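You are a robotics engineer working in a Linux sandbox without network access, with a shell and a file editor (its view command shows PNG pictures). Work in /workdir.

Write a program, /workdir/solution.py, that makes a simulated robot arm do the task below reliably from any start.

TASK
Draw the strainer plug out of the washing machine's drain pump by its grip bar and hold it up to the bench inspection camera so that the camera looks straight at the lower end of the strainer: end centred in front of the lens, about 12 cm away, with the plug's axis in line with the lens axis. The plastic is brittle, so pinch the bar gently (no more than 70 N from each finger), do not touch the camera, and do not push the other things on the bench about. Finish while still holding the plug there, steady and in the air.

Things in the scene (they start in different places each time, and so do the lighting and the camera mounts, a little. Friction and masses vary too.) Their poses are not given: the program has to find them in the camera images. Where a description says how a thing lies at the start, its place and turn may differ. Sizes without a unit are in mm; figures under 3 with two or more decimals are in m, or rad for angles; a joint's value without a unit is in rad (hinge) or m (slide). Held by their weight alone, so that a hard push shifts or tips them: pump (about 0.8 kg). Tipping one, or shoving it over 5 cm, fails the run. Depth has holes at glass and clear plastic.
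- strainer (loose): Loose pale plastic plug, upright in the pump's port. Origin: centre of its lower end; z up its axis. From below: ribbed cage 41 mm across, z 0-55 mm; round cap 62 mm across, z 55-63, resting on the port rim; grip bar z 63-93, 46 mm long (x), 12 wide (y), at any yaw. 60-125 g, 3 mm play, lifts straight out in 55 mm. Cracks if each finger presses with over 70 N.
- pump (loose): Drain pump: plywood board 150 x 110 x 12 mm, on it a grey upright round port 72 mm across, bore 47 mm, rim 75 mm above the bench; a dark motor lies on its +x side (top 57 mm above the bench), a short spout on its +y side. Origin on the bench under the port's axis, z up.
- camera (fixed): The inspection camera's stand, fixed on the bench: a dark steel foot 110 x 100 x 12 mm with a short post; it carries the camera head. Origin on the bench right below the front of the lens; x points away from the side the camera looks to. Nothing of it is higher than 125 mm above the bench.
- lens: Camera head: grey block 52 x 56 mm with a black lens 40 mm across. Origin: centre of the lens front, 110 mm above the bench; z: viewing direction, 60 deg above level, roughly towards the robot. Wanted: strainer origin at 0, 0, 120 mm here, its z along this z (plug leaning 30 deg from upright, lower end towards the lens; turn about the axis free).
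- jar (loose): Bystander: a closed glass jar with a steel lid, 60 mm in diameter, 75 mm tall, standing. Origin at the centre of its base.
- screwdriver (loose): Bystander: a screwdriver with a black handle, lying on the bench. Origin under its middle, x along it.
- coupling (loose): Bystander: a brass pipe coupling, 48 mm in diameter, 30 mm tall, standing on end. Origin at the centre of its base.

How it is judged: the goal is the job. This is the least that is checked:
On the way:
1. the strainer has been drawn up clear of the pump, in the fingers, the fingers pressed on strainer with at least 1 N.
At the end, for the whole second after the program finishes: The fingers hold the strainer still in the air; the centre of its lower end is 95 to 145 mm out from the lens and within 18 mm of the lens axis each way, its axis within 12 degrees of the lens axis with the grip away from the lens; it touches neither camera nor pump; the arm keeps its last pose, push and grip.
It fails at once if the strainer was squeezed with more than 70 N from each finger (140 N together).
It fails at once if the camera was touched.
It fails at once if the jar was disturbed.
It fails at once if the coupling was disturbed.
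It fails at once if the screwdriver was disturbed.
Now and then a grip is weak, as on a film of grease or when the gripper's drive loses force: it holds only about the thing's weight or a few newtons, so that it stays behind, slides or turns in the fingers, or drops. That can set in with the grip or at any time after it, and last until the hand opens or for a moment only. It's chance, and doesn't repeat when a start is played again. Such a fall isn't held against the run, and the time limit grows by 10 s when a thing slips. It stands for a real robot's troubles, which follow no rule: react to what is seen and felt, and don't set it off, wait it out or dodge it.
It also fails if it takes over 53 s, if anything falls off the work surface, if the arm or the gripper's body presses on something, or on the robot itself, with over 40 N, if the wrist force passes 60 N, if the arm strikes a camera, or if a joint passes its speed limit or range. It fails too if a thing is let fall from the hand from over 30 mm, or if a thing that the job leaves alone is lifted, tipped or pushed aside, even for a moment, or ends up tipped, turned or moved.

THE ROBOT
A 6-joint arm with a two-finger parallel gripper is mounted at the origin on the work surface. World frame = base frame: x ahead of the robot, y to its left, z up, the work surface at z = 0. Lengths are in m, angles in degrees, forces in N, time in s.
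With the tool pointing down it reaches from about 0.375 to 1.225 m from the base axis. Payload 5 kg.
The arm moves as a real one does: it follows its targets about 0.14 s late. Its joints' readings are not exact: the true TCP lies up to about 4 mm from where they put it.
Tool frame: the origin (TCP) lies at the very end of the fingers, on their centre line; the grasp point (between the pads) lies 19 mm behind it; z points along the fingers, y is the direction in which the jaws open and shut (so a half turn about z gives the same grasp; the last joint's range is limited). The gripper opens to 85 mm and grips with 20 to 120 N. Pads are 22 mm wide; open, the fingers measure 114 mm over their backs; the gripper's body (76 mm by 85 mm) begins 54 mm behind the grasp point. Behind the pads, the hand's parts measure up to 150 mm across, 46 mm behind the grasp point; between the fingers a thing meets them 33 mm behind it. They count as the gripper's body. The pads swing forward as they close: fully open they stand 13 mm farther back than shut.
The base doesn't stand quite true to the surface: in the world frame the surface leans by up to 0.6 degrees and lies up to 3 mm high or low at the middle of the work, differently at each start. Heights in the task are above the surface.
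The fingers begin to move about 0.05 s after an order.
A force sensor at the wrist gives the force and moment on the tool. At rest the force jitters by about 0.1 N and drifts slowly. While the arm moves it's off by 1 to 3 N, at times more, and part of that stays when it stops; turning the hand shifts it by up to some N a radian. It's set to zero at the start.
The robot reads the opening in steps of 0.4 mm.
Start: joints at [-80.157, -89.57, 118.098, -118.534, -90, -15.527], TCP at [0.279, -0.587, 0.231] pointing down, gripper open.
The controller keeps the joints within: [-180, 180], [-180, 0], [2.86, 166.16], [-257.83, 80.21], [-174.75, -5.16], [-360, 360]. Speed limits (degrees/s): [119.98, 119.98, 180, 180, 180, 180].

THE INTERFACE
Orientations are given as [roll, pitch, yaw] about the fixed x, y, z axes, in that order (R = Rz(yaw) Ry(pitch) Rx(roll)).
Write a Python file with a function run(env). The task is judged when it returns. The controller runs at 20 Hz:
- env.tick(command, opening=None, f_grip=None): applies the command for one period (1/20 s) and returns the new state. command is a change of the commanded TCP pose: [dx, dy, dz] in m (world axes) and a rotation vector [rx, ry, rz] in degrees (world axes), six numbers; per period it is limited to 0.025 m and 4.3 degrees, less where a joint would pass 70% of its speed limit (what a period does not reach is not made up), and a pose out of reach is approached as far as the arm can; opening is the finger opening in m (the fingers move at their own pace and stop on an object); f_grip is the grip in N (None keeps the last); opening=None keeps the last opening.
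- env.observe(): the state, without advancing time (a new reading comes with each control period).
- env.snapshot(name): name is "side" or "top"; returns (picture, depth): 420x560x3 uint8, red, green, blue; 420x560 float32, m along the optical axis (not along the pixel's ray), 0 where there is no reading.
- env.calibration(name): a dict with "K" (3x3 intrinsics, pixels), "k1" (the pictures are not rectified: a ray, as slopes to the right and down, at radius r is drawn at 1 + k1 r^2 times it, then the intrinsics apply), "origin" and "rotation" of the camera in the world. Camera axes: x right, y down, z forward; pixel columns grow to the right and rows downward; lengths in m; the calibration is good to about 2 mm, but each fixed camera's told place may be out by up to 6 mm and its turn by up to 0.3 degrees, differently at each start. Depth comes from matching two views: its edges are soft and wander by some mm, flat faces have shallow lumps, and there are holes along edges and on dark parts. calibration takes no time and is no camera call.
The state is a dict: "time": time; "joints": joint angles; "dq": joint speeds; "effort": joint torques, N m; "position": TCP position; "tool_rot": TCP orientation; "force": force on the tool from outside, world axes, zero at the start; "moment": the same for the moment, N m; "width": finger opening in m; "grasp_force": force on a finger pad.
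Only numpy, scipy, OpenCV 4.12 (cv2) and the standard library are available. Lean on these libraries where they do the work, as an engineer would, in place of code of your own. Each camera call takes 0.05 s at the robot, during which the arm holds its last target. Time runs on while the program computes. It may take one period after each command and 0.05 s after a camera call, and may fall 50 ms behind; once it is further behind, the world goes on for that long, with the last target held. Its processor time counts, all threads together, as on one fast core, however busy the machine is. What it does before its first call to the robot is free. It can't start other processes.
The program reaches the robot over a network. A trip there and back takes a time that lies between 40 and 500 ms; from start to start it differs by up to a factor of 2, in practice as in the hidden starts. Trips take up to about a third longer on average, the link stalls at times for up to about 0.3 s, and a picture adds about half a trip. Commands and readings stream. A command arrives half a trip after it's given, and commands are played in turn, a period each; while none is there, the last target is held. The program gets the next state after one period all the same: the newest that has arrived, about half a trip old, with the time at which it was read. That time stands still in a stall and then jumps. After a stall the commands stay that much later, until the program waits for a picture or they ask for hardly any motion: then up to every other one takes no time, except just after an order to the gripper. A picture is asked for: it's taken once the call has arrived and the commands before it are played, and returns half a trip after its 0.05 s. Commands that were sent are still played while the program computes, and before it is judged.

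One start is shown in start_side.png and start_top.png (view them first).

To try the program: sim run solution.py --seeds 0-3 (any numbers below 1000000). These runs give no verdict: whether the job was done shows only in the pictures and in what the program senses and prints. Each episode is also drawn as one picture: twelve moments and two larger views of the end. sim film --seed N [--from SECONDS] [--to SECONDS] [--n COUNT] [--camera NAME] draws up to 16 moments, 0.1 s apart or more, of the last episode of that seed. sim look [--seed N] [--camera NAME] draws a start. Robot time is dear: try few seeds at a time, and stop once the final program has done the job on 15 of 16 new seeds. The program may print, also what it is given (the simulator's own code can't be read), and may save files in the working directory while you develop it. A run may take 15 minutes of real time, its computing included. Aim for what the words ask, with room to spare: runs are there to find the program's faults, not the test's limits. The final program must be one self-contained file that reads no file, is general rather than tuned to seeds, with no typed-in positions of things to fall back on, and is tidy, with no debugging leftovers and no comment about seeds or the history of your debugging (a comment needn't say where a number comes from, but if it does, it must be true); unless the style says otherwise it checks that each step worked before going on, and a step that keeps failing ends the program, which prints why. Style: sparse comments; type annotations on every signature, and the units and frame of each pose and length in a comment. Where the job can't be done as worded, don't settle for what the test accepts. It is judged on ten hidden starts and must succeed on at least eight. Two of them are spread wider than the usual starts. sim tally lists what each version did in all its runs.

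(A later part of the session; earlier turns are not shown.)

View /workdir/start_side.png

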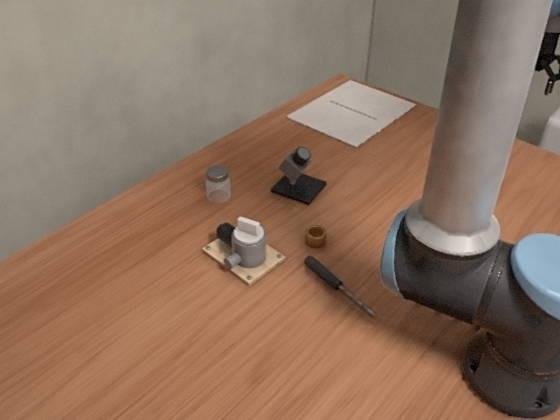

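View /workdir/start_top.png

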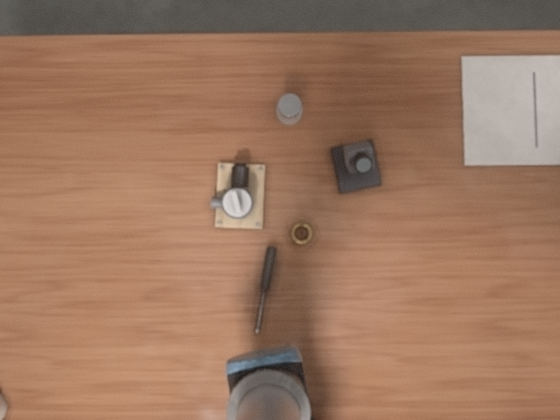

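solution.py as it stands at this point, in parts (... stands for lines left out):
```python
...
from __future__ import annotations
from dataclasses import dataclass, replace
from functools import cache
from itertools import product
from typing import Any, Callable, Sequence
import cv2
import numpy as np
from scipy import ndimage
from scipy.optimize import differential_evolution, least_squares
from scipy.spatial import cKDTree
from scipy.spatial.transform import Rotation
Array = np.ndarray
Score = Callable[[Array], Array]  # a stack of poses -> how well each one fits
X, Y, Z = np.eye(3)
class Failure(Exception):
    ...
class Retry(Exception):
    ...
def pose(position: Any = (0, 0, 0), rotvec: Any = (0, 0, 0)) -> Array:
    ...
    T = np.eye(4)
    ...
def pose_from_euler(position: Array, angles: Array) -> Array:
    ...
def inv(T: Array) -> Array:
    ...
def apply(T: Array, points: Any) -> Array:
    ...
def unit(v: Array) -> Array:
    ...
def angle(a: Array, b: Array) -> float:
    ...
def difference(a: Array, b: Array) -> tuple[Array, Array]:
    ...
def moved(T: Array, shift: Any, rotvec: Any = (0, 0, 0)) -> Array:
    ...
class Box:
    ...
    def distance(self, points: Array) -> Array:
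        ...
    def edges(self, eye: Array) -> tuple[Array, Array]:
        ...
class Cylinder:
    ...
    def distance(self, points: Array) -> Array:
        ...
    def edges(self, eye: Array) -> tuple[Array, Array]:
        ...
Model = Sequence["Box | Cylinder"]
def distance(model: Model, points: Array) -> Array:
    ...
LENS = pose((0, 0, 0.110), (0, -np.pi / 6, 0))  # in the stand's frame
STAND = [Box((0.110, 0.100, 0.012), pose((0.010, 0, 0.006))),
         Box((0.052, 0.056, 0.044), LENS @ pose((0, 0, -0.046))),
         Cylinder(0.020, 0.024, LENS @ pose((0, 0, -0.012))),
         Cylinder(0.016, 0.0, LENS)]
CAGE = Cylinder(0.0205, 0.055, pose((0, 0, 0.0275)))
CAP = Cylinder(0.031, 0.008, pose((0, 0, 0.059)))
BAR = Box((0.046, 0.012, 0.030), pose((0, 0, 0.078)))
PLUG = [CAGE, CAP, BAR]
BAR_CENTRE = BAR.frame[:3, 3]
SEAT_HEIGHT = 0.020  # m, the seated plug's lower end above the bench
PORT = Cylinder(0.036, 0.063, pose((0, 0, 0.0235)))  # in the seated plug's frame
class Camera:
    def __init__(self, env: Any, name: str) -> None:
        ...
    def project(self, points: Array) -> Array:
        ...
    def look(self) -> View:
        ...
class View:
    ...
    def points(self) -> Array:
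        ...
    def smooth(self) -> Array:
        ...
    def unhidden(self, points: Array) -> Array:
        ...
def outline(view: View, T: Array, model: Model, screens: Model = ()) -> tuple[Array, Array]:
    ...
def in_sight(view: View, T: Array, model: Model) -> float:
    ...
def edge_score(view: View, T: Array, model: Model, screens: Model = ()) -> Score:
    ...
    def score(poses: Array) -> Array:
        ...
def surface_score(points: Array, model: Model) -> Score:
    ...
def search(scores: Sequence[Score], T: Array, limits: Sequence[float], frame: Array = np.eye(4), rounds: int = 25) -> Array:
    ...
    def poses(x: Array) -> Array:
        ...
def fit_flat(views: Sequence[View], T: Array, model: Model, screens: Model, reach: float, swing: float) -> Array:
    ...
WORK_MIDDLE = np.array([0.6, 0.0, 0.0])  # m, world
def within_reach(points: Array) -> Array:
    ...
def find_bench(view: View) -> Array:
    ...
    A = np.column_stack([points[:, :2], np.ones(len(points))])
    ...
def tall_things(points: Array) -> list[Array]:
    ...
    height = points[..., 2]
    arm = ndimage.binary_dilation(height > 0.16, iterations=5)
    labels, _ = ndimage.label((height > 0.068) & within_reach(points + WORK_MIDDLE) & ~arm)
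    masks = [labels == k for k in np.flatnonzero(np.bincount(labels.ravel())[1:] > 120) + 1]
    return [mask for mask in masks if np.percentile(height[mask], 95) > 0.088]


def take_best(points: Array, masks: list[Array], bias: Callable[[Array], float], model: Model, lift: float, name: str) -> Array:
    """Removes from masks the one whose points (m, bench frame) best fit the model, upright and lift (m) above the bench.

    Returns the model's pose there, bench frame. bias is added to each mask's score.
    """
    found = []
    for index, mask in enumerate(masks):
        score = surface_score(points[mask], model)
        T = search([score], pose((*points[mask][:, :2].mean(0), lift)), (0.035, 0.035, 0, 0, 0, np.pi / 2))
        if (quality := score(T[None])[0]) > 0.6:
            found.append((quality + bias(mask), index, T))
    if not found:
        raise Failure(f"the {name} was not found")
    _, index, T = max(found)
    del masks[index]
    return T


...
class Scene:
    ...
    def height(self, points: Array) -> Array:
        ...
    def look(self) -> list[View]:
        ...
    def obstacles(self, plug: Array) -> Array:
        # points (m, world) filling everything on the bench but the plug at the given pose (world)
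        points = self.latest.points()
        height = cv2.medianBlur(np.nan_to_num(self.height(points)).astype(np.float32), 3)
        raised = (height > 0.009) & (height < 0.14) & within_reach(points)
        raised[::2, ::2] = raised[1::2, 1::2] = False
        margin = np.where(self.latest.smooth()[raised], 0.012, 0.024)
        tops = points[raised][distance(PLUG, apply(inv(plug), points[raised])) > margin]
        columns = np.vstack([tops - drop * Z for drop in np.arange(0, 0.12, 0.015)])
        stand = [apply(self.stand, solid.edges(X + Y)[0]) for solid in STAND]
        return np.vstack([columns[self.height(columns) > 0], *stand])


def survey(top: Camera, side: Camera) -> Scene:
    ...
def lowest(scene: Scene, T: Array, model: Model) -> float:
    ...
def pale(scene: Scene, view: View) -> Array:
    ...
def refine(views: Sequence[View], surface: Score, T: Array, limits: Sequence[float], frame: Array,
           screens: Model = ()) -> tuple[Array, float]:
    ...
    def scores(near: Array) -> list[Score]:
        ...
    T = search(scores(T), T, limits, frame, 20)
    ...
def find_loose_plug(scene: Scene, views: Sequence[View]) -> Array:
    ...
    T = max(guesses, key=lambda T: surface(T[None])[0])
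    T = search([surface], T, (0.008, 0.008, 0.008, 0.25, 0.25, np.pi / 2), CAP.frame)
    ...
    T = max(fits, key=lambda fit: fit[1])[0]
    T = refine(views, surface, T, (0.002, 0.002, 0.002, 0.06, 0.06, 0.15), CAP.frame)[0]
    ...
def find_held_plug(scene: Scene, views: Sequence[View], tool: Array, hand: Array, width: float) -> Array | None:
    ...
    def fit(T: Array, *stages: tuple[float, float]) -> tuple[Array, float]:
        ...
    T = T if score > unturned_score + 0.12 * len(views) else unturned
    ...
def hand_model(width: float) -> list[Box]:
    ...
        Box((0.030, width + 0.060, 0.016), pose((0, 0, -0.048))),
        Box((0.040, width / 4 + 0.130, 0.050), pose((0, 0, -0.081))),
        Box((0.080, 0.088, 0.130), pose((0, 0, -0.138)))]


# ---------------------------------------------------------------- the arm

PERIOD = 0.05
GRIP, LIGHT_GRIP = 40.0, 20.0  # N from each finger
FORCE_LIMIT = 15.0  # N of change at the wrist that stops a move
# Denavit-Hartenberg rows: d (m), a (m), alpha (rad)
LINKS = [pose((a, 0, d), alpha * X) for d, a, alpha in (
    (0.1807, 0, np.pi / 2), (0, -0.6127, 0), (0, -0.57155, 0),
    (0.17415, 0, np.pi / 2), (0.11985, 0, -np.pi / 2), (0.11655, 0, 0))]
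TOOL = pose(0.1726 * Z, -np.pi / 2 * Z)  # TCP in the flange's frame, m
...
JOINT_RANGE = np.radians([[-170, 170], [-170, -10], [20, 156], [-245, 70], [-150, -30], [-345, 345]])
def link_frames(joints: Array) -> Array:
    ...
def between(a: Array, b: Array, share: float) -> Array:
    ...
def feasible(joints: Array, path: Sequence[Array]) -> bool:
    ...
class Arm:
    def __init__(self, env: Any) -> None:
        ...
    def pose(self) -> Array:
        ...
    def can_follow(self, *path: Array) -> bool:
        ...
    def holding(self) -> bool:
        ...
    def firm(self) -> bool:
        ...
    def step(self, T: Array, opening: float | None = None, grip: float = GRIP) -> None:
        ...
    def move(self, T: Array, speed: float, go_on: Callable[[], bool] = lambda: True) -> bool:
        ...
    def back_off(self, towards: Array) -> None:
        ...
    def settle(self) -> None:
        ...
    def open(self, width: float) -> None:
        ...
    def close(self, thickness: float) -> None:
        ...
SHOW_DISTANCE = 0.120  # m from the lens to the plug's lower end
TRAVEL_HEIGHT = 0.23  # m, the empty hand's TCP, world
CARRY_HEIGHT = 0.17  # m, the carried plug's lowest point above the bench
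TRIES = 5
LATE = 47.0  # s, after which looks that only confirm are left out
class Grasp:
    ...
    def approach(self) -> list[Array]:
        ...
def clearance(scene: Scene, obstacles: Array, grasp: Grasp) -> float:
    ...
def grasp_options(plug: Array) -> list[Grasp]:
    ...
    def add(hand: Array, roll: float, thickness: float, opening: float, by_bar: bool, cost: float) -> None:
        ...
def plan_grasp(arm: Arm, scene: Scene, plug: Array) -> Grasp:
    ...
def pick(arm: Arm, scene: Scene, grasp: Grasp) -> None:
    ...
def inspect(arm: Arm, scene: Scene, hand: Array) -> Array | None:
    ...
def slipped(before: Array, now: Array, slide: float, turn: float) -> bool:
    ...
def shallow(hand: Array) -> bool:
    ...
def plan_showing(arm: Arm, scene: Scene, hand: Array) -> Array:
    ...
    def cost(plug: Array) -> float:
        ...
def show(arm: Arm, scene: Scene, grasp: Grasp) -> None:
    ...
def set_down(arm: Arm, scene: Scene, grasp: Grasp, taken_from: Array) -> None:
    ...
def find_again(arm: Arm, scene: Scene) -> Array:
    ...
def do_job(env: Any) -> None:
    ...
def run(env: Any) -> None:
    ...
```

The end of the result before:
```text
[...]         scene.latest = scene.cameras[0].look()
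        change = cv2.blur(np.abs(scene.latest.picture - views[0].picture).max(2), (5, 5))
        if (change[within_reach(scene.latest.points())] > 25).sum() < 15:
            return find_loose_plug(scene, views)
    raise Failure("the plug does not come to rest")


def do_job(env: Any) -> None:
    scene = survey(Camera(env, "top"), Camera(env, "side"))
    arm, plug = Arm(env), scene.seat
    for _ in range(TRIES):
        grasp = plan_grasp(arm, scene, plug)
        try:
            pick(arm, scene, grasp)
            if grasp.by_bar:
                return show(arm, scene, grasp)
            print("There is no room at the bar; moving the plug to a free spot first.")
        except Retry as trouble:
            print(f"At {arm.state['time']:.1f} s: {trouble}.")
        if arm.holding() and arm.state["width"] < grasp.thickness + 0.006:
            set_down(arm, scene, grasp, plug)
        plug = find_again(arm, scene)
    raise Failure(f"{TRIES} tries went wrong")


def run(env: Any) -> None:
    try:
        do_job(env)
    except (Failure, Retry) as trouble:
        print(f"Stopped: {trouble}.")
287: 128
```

```bash
cd /workdir; python3 - <<'E'
s=open('solution.py').read()
s=s.replace("bias: Callable[[Array], float], model: Model, lift: float, name: str) -> Array:","bias: Callable[[Array], float], model: Model, lift: float,\n              name: str) -> Array:")
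s=s.replace("        raised[::2, ::2] = raised[1::2, 1::2] = False\n","        raised[::2, ::2] = raised[1::2, 1::2] = False  # every other pixel is enough\n")
s=s.replace("PERIOD = 0.05\n","PERIOD = 0.05  # s\n")
open('solution.py','w').write(s)
E
sim run solution.py --seeds 100-107
```

```text
seed 100: ran (19.95 s, 2.84 s of it while the program computed)
  peaks (forces smoothed over 0.04 s; joint_speed as a share of its limit): {'wrist_N': 6.84, 'joint_speed': 0.32}
  printed:
    The plug is before the lens, seen 1.3 mm and 0.0 degrees off.
seed 101: ran (19.92 s, 2.77 s of it while the program computed)
  peaks (forces smoothed over 0.04 s; joint_speed as a share of its limit): {'wrist_N': 3.25, 'joint_speed': 0.41}
  printed:
    The plug is before the lens, seen 1.0 mm and 0.0 degrees off.
seed 102: ran (20.85 s, 2.71 s of it while the program computed)
  peaks (forces smoothed over 0.04 s; joint_speed as a share of its limit): {'wrist_N': 2.72, 'joint_speed': 0.5}
  printed:
    The plug is before the lens, seen 0.5 mm and 0.0 degrees off.
seed 103: ran (21.97 s, 2.95 s of it while the program computed)
  peaks (forces smoothed over 0.04 s; joint_speed as a share of its limit): {'wrist_N': 4.83, 'joint_speed': 0.42}
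  printed:
    The plug is before the lens, seen 1.6 mm and 0.0 degrees off.
seed 104: ran (19.71 s, 2.43 s of it while the program computed)
  peaks (forces smoothed over 0.04 s; joint_speed as a share of its limit): {'wrist_N': 2.35, 'joint_speed': 0.29}
  printed:
    The plug is before the lens, seen 0.4 mm and 0.0 degrees off.
seed 105: ran (18.34 s, 2.58 s of it while the program computed)
  peaks (forces smoothed over 0.04 s; joint_speed as a share of its limit): {'wrist_N': 2.63, 'joint_speed': 0.33}
  printed:
    The plug is before the lens, seen 0.6 mm and 0.0 degrees off.
seed 106: ran (34.68 s, 2.82 s of it while the program computed)
  peaks (forces smoothed over 0.04 s; joint_speed as a share of its limit): {'wrist_N': 3.13, 'joint_speed': 0.33}
  printed:
    At 9.6 s: the grip weakened, so the plug was put back.
    The plug is before the lens, seen 1.6 mm and 0.0 degrees off.
seed 107: ran (17.22 s, 2.5 s of it while the program computed)
  peaks (forces smoothed over 0.04 s; joint_speed as a share of its limit): {'wrist_N': 3.26, 'joint_speed': 0.33}
  printed:
    The plug is before the lens, seen 0.1 mm and 0.0 degrees off.
seed 100 drawn, picture: /workdir/pics/film_34_100.png
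seed 101 drawn, picture: /workdir/pics/film_34_101.png
seed 102 drawn, picture: /workdir/pics/film_34_102.png
seed 103 drawn, picture: /workdir/pics/film_34_103.png
seed 104 drawn, picture: /workdir/pics/film_34_104.png
seed 105 drawn, picture: /workdir/pics/film_34_105.png
seed 106 drawn, picture: /workdir/pics/film_34_106.png
seed 107 drawn, picture: /workdir/pics/film_34_107.png
8 run
```

```bash
cd /workdir; sim run solution.py --seeds 108-115; python3 - <<'E'
import cv2,glob,numpy as np
for name,r in(('a',range(100,108)),('b',range(108,116))):
    t=[cv2.imread(glob.glob(f'pics/film_*_{s}.png')[0])[675:] for s in r];t=[cv2.resize(x,None,fx=.8,fy=.8,interpolation=cv2.INTER_AREA) for x in t]
    cv2.imwrite(f'pics/end_{name}.png',np.vstack([np.hstack(t[i:i+2]) for i in range(0,8,2)]))
E
sim tally
```

View /workdir/pics/end_a.png

View /workdir/pics/end_b.png

```text
seed 108: ran (18.87 s, 2.7 s of it while the program computed)
  peaks (forces smoothed over 0.04 s; joint_speed as a share of its limit): {'wrist_N': 2.76, 'joint_speed': 0.33}
  printed:
    The plug is before the lens, seen 0.3 mm and 0.0 degrees off.
seed 109: ran (34.62 s, 2.95 s of it while the program computed)
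  peaks (forces smoothed over 0.04 s; joint_speed as a share of its limit): {'wrist_N': 5.5, 'joint_speed': 0.47}
  printed:
    At 9.9 s: the grip weakened, so the plug was put back.
    The plug is before the lens, seen 1.4 mm and 0.0 degrees off.
seed 110: ran (19.72 s, 2.75 s of it while the program computed)
  peaks (forces smoothed over 0.04 s; joint_speed as a share of its limit): {'wrist_N': 4.69, 'joint_speed': 0.34}
  printed:
    The plug is before the lens, seen 0.8 mm and 0.0 degrees off.
seed 111: ran (17.55 s, 2.8 s of it while the program computed)
  peaks (forces smoothed over 0.04 s; joint_speed as a share of its limit): {'wrist_N': 2.68, 'joint_speed': 0.33}
  printed:
    The plug is before the lens, seen 0.4 mm and 0.0 degrees off.
seed 112: ran (19.22 s, 2.63 s of it while the program computed)
  peaks (forces smoothed over 0.04 s; joint_speed as a share of its limit): {'wrist_N': 2.92, 'joint_speed': 0.49}
  printed:
    The plug is before the lens, seen 1.0 mm and 0.0 degrees off.
seed 113: ran (19.68 s, 2.65 s of it while the program computed)
  peaks (forces smoothed over 0.04 s; joint_speed as a share of its limit): {'wrist_N': 3.0, 'joint_speed': 0.32}
  printed:
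    The plug is before the lens, seen 1.6 mm and 0.0 degrees off.
seed 114: ran (21.03 s, 2.57 s of it while the program computed)
  peaks (forces smoothed over 0.04 s; joint_speed as a share of its limit): {'wrist_N': 2.46, 'joint_speed': 0.47}
  printed:
    The plug is before the lens, seen 0.4 mm and 0.0 degrees off.
seed 115: ran (19.29 s, 2.59 s of it while the program computed)
  peaks (forces smoothed over 0.04 s; joint_speed as a share of its limit): {'wrist_N': 3.75, 'joint_speed': 0.44}
  printed:
    The plug is before the lens, seen 1.2 mm and 0.0 degrees off.
seed 108 drawn, picture: /workdir/pics/film_42_108.png
seed 109 drawn, picture: /workdir/pics/film_42_109.png
seed 110 drawn, picture: /workdir/pics/film_42_110.png
seed 111 drawn, picture: /workdir/pics/film_42_111.png
seed 112 drawn, picture: /workdir/pics/film_42_112.png
seed 113 drawn, picture: /workdir/pics/film_42_113.png
seed 114 drawn, picture: /workdir/pics/film_42_114.png
seed 115 drawn, picture: /workdir/pics/film_42_115.png
8 run
version 1, grab.py: 6 runs, on seeds 0-5; peak wrist force 0 N, highest fall 0 mm, largest shift of a thing to be left alone 0 mm
version 2, try.py: 4 runs, on seeds 0-3; peak wrist force 3 N, highest fall 0 mm, largest shift of a thing to be left alone 0 mm
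version 3, try.py: 6 runs, on seeds 4-9; peak wrist force 61 N, highest fall 0 mm, largest shift of a thing to be left alone 0 mm
version 4, try.py: 1 runs, on seeds 5; peak wrist force 4 N, highest fall 3 mm, largest shift of a thing to be left alone 0 mm
version 5, try.py: 2 runs, on seeds 6-7; peak wrist force 3 N, highest fall 170 mm, largest shift of a thing to be left alone 1 mm
version 6, try.py: 4 runs, on seeds 6-7,9-10; peak wrist force 8 N, highest fall 171 mm, largest shift of a thing to be left alone 3 mm
version 7, try.py: 3 runs, on seeds 7,9,11; peak wrist force 8 N, highest fall 157 mm, largest shift of a thing to be left alone 0 mm
version 8, solution.py as it stands: 16 runs, on seeds 100-115; peak wrist force 7 N, highest fall 2 mm, largest shift of a thing to be left alone 0 mm
```

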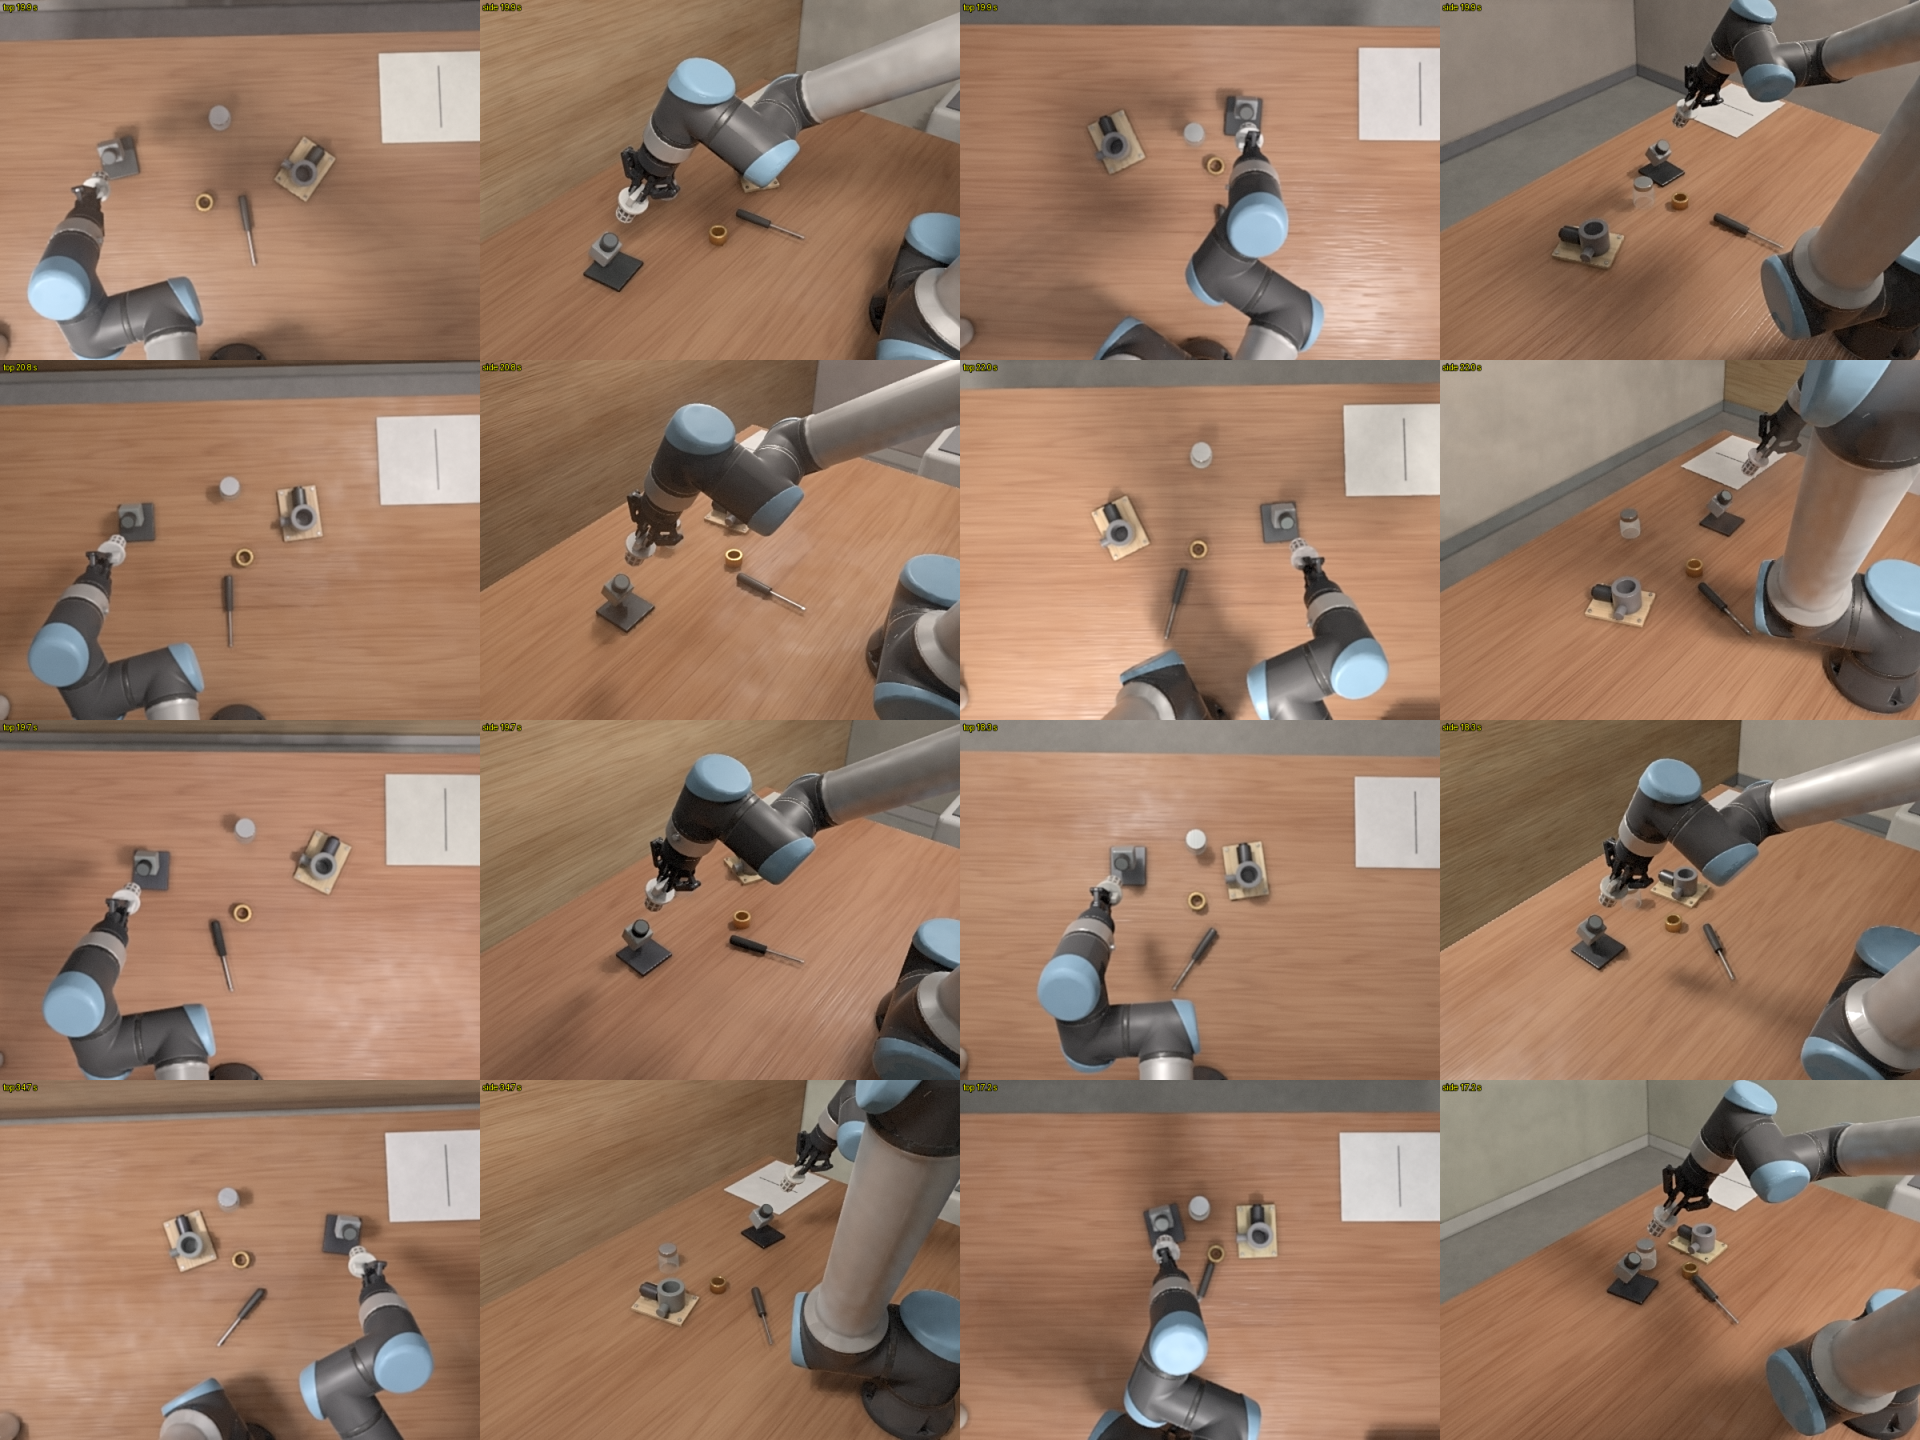

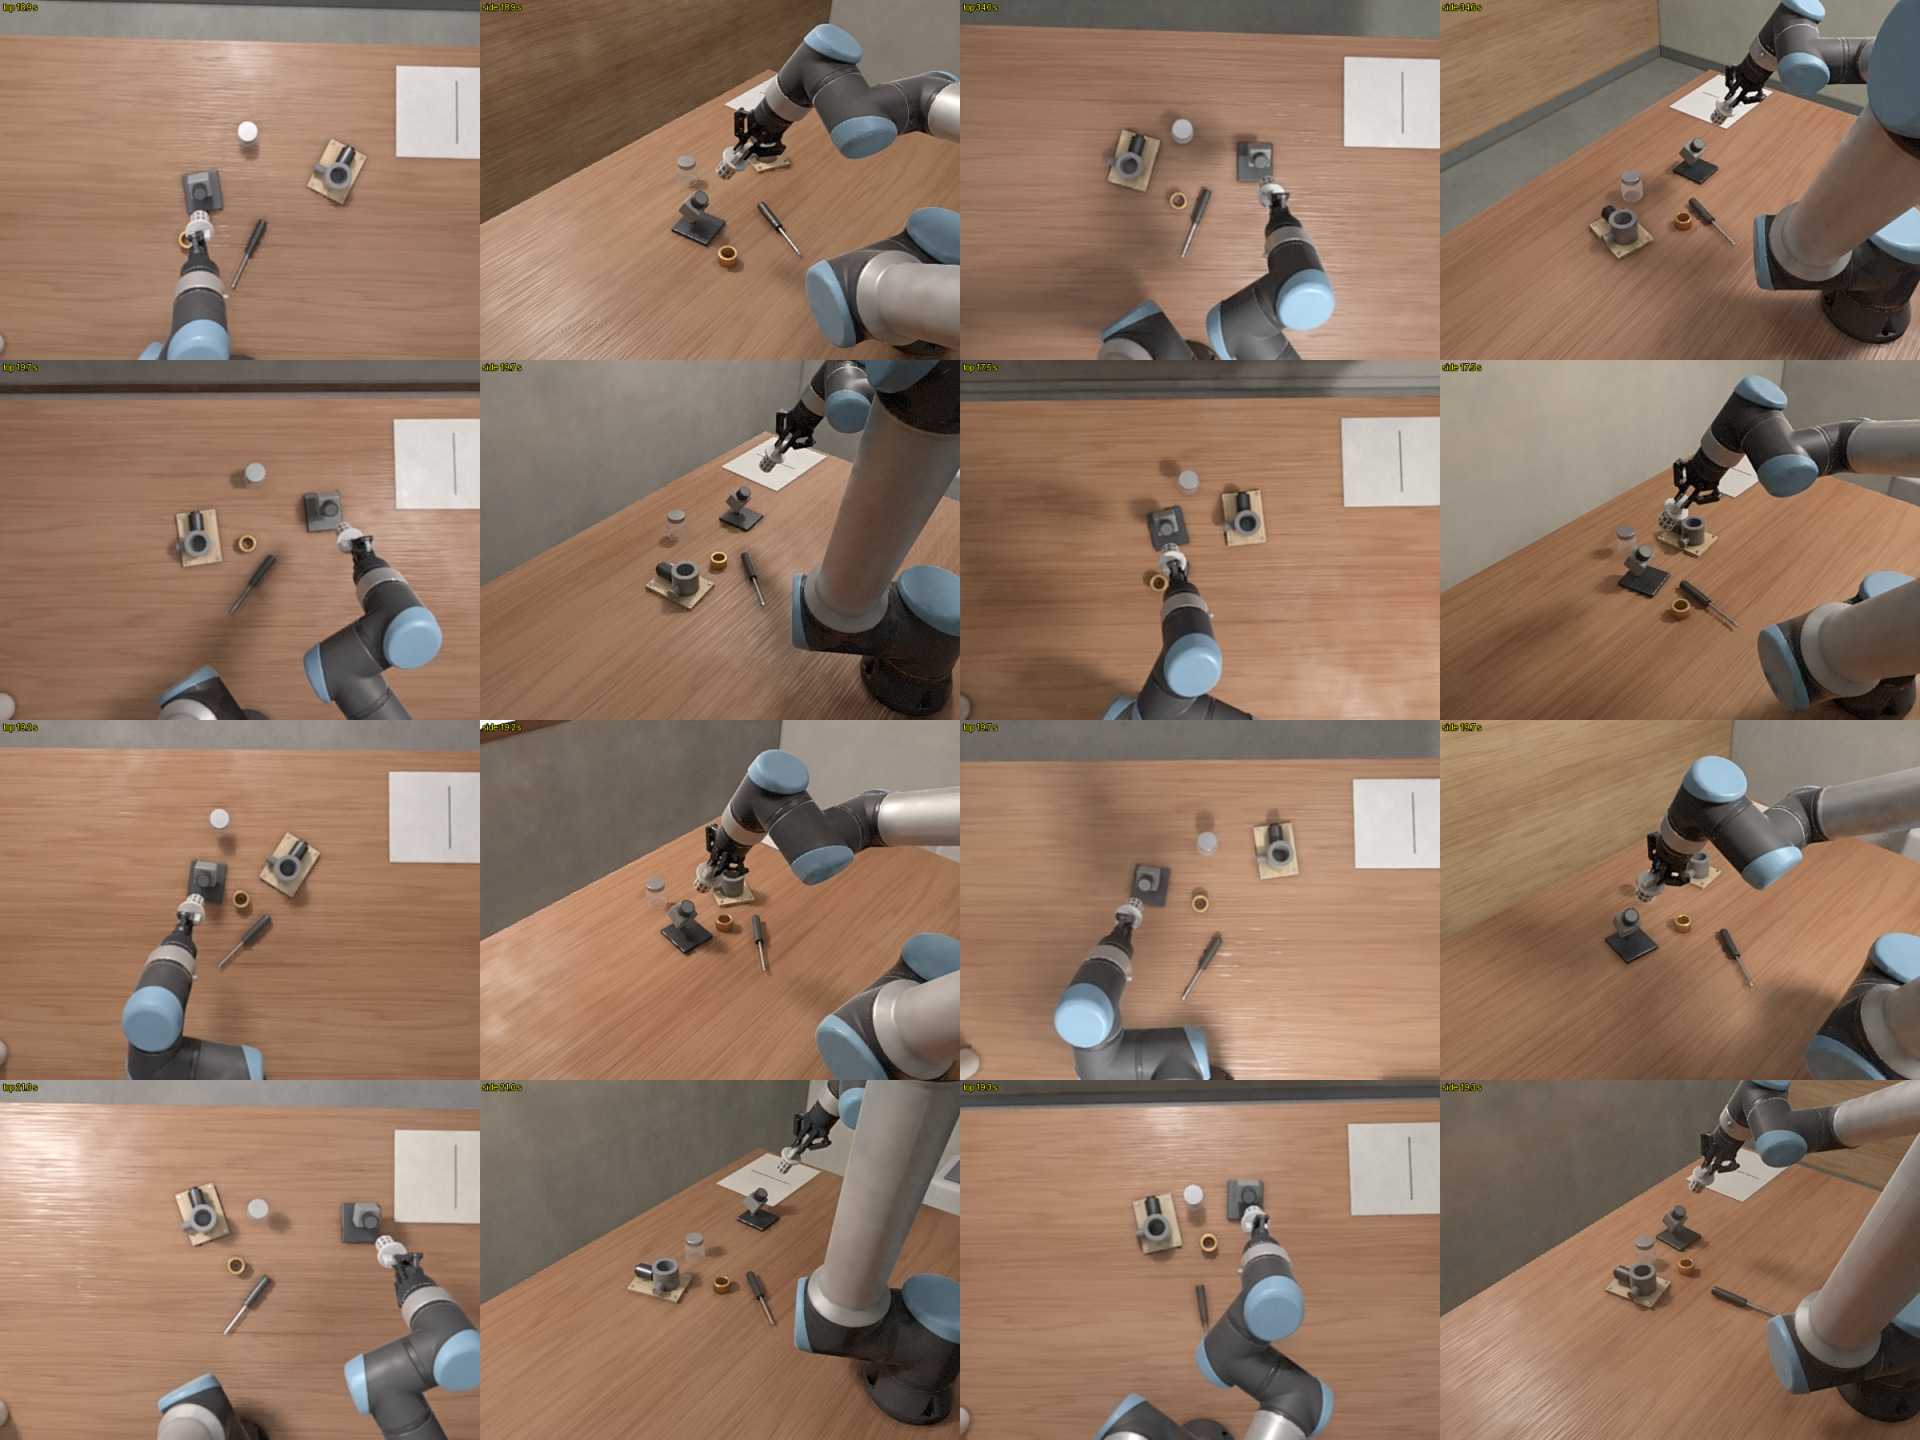

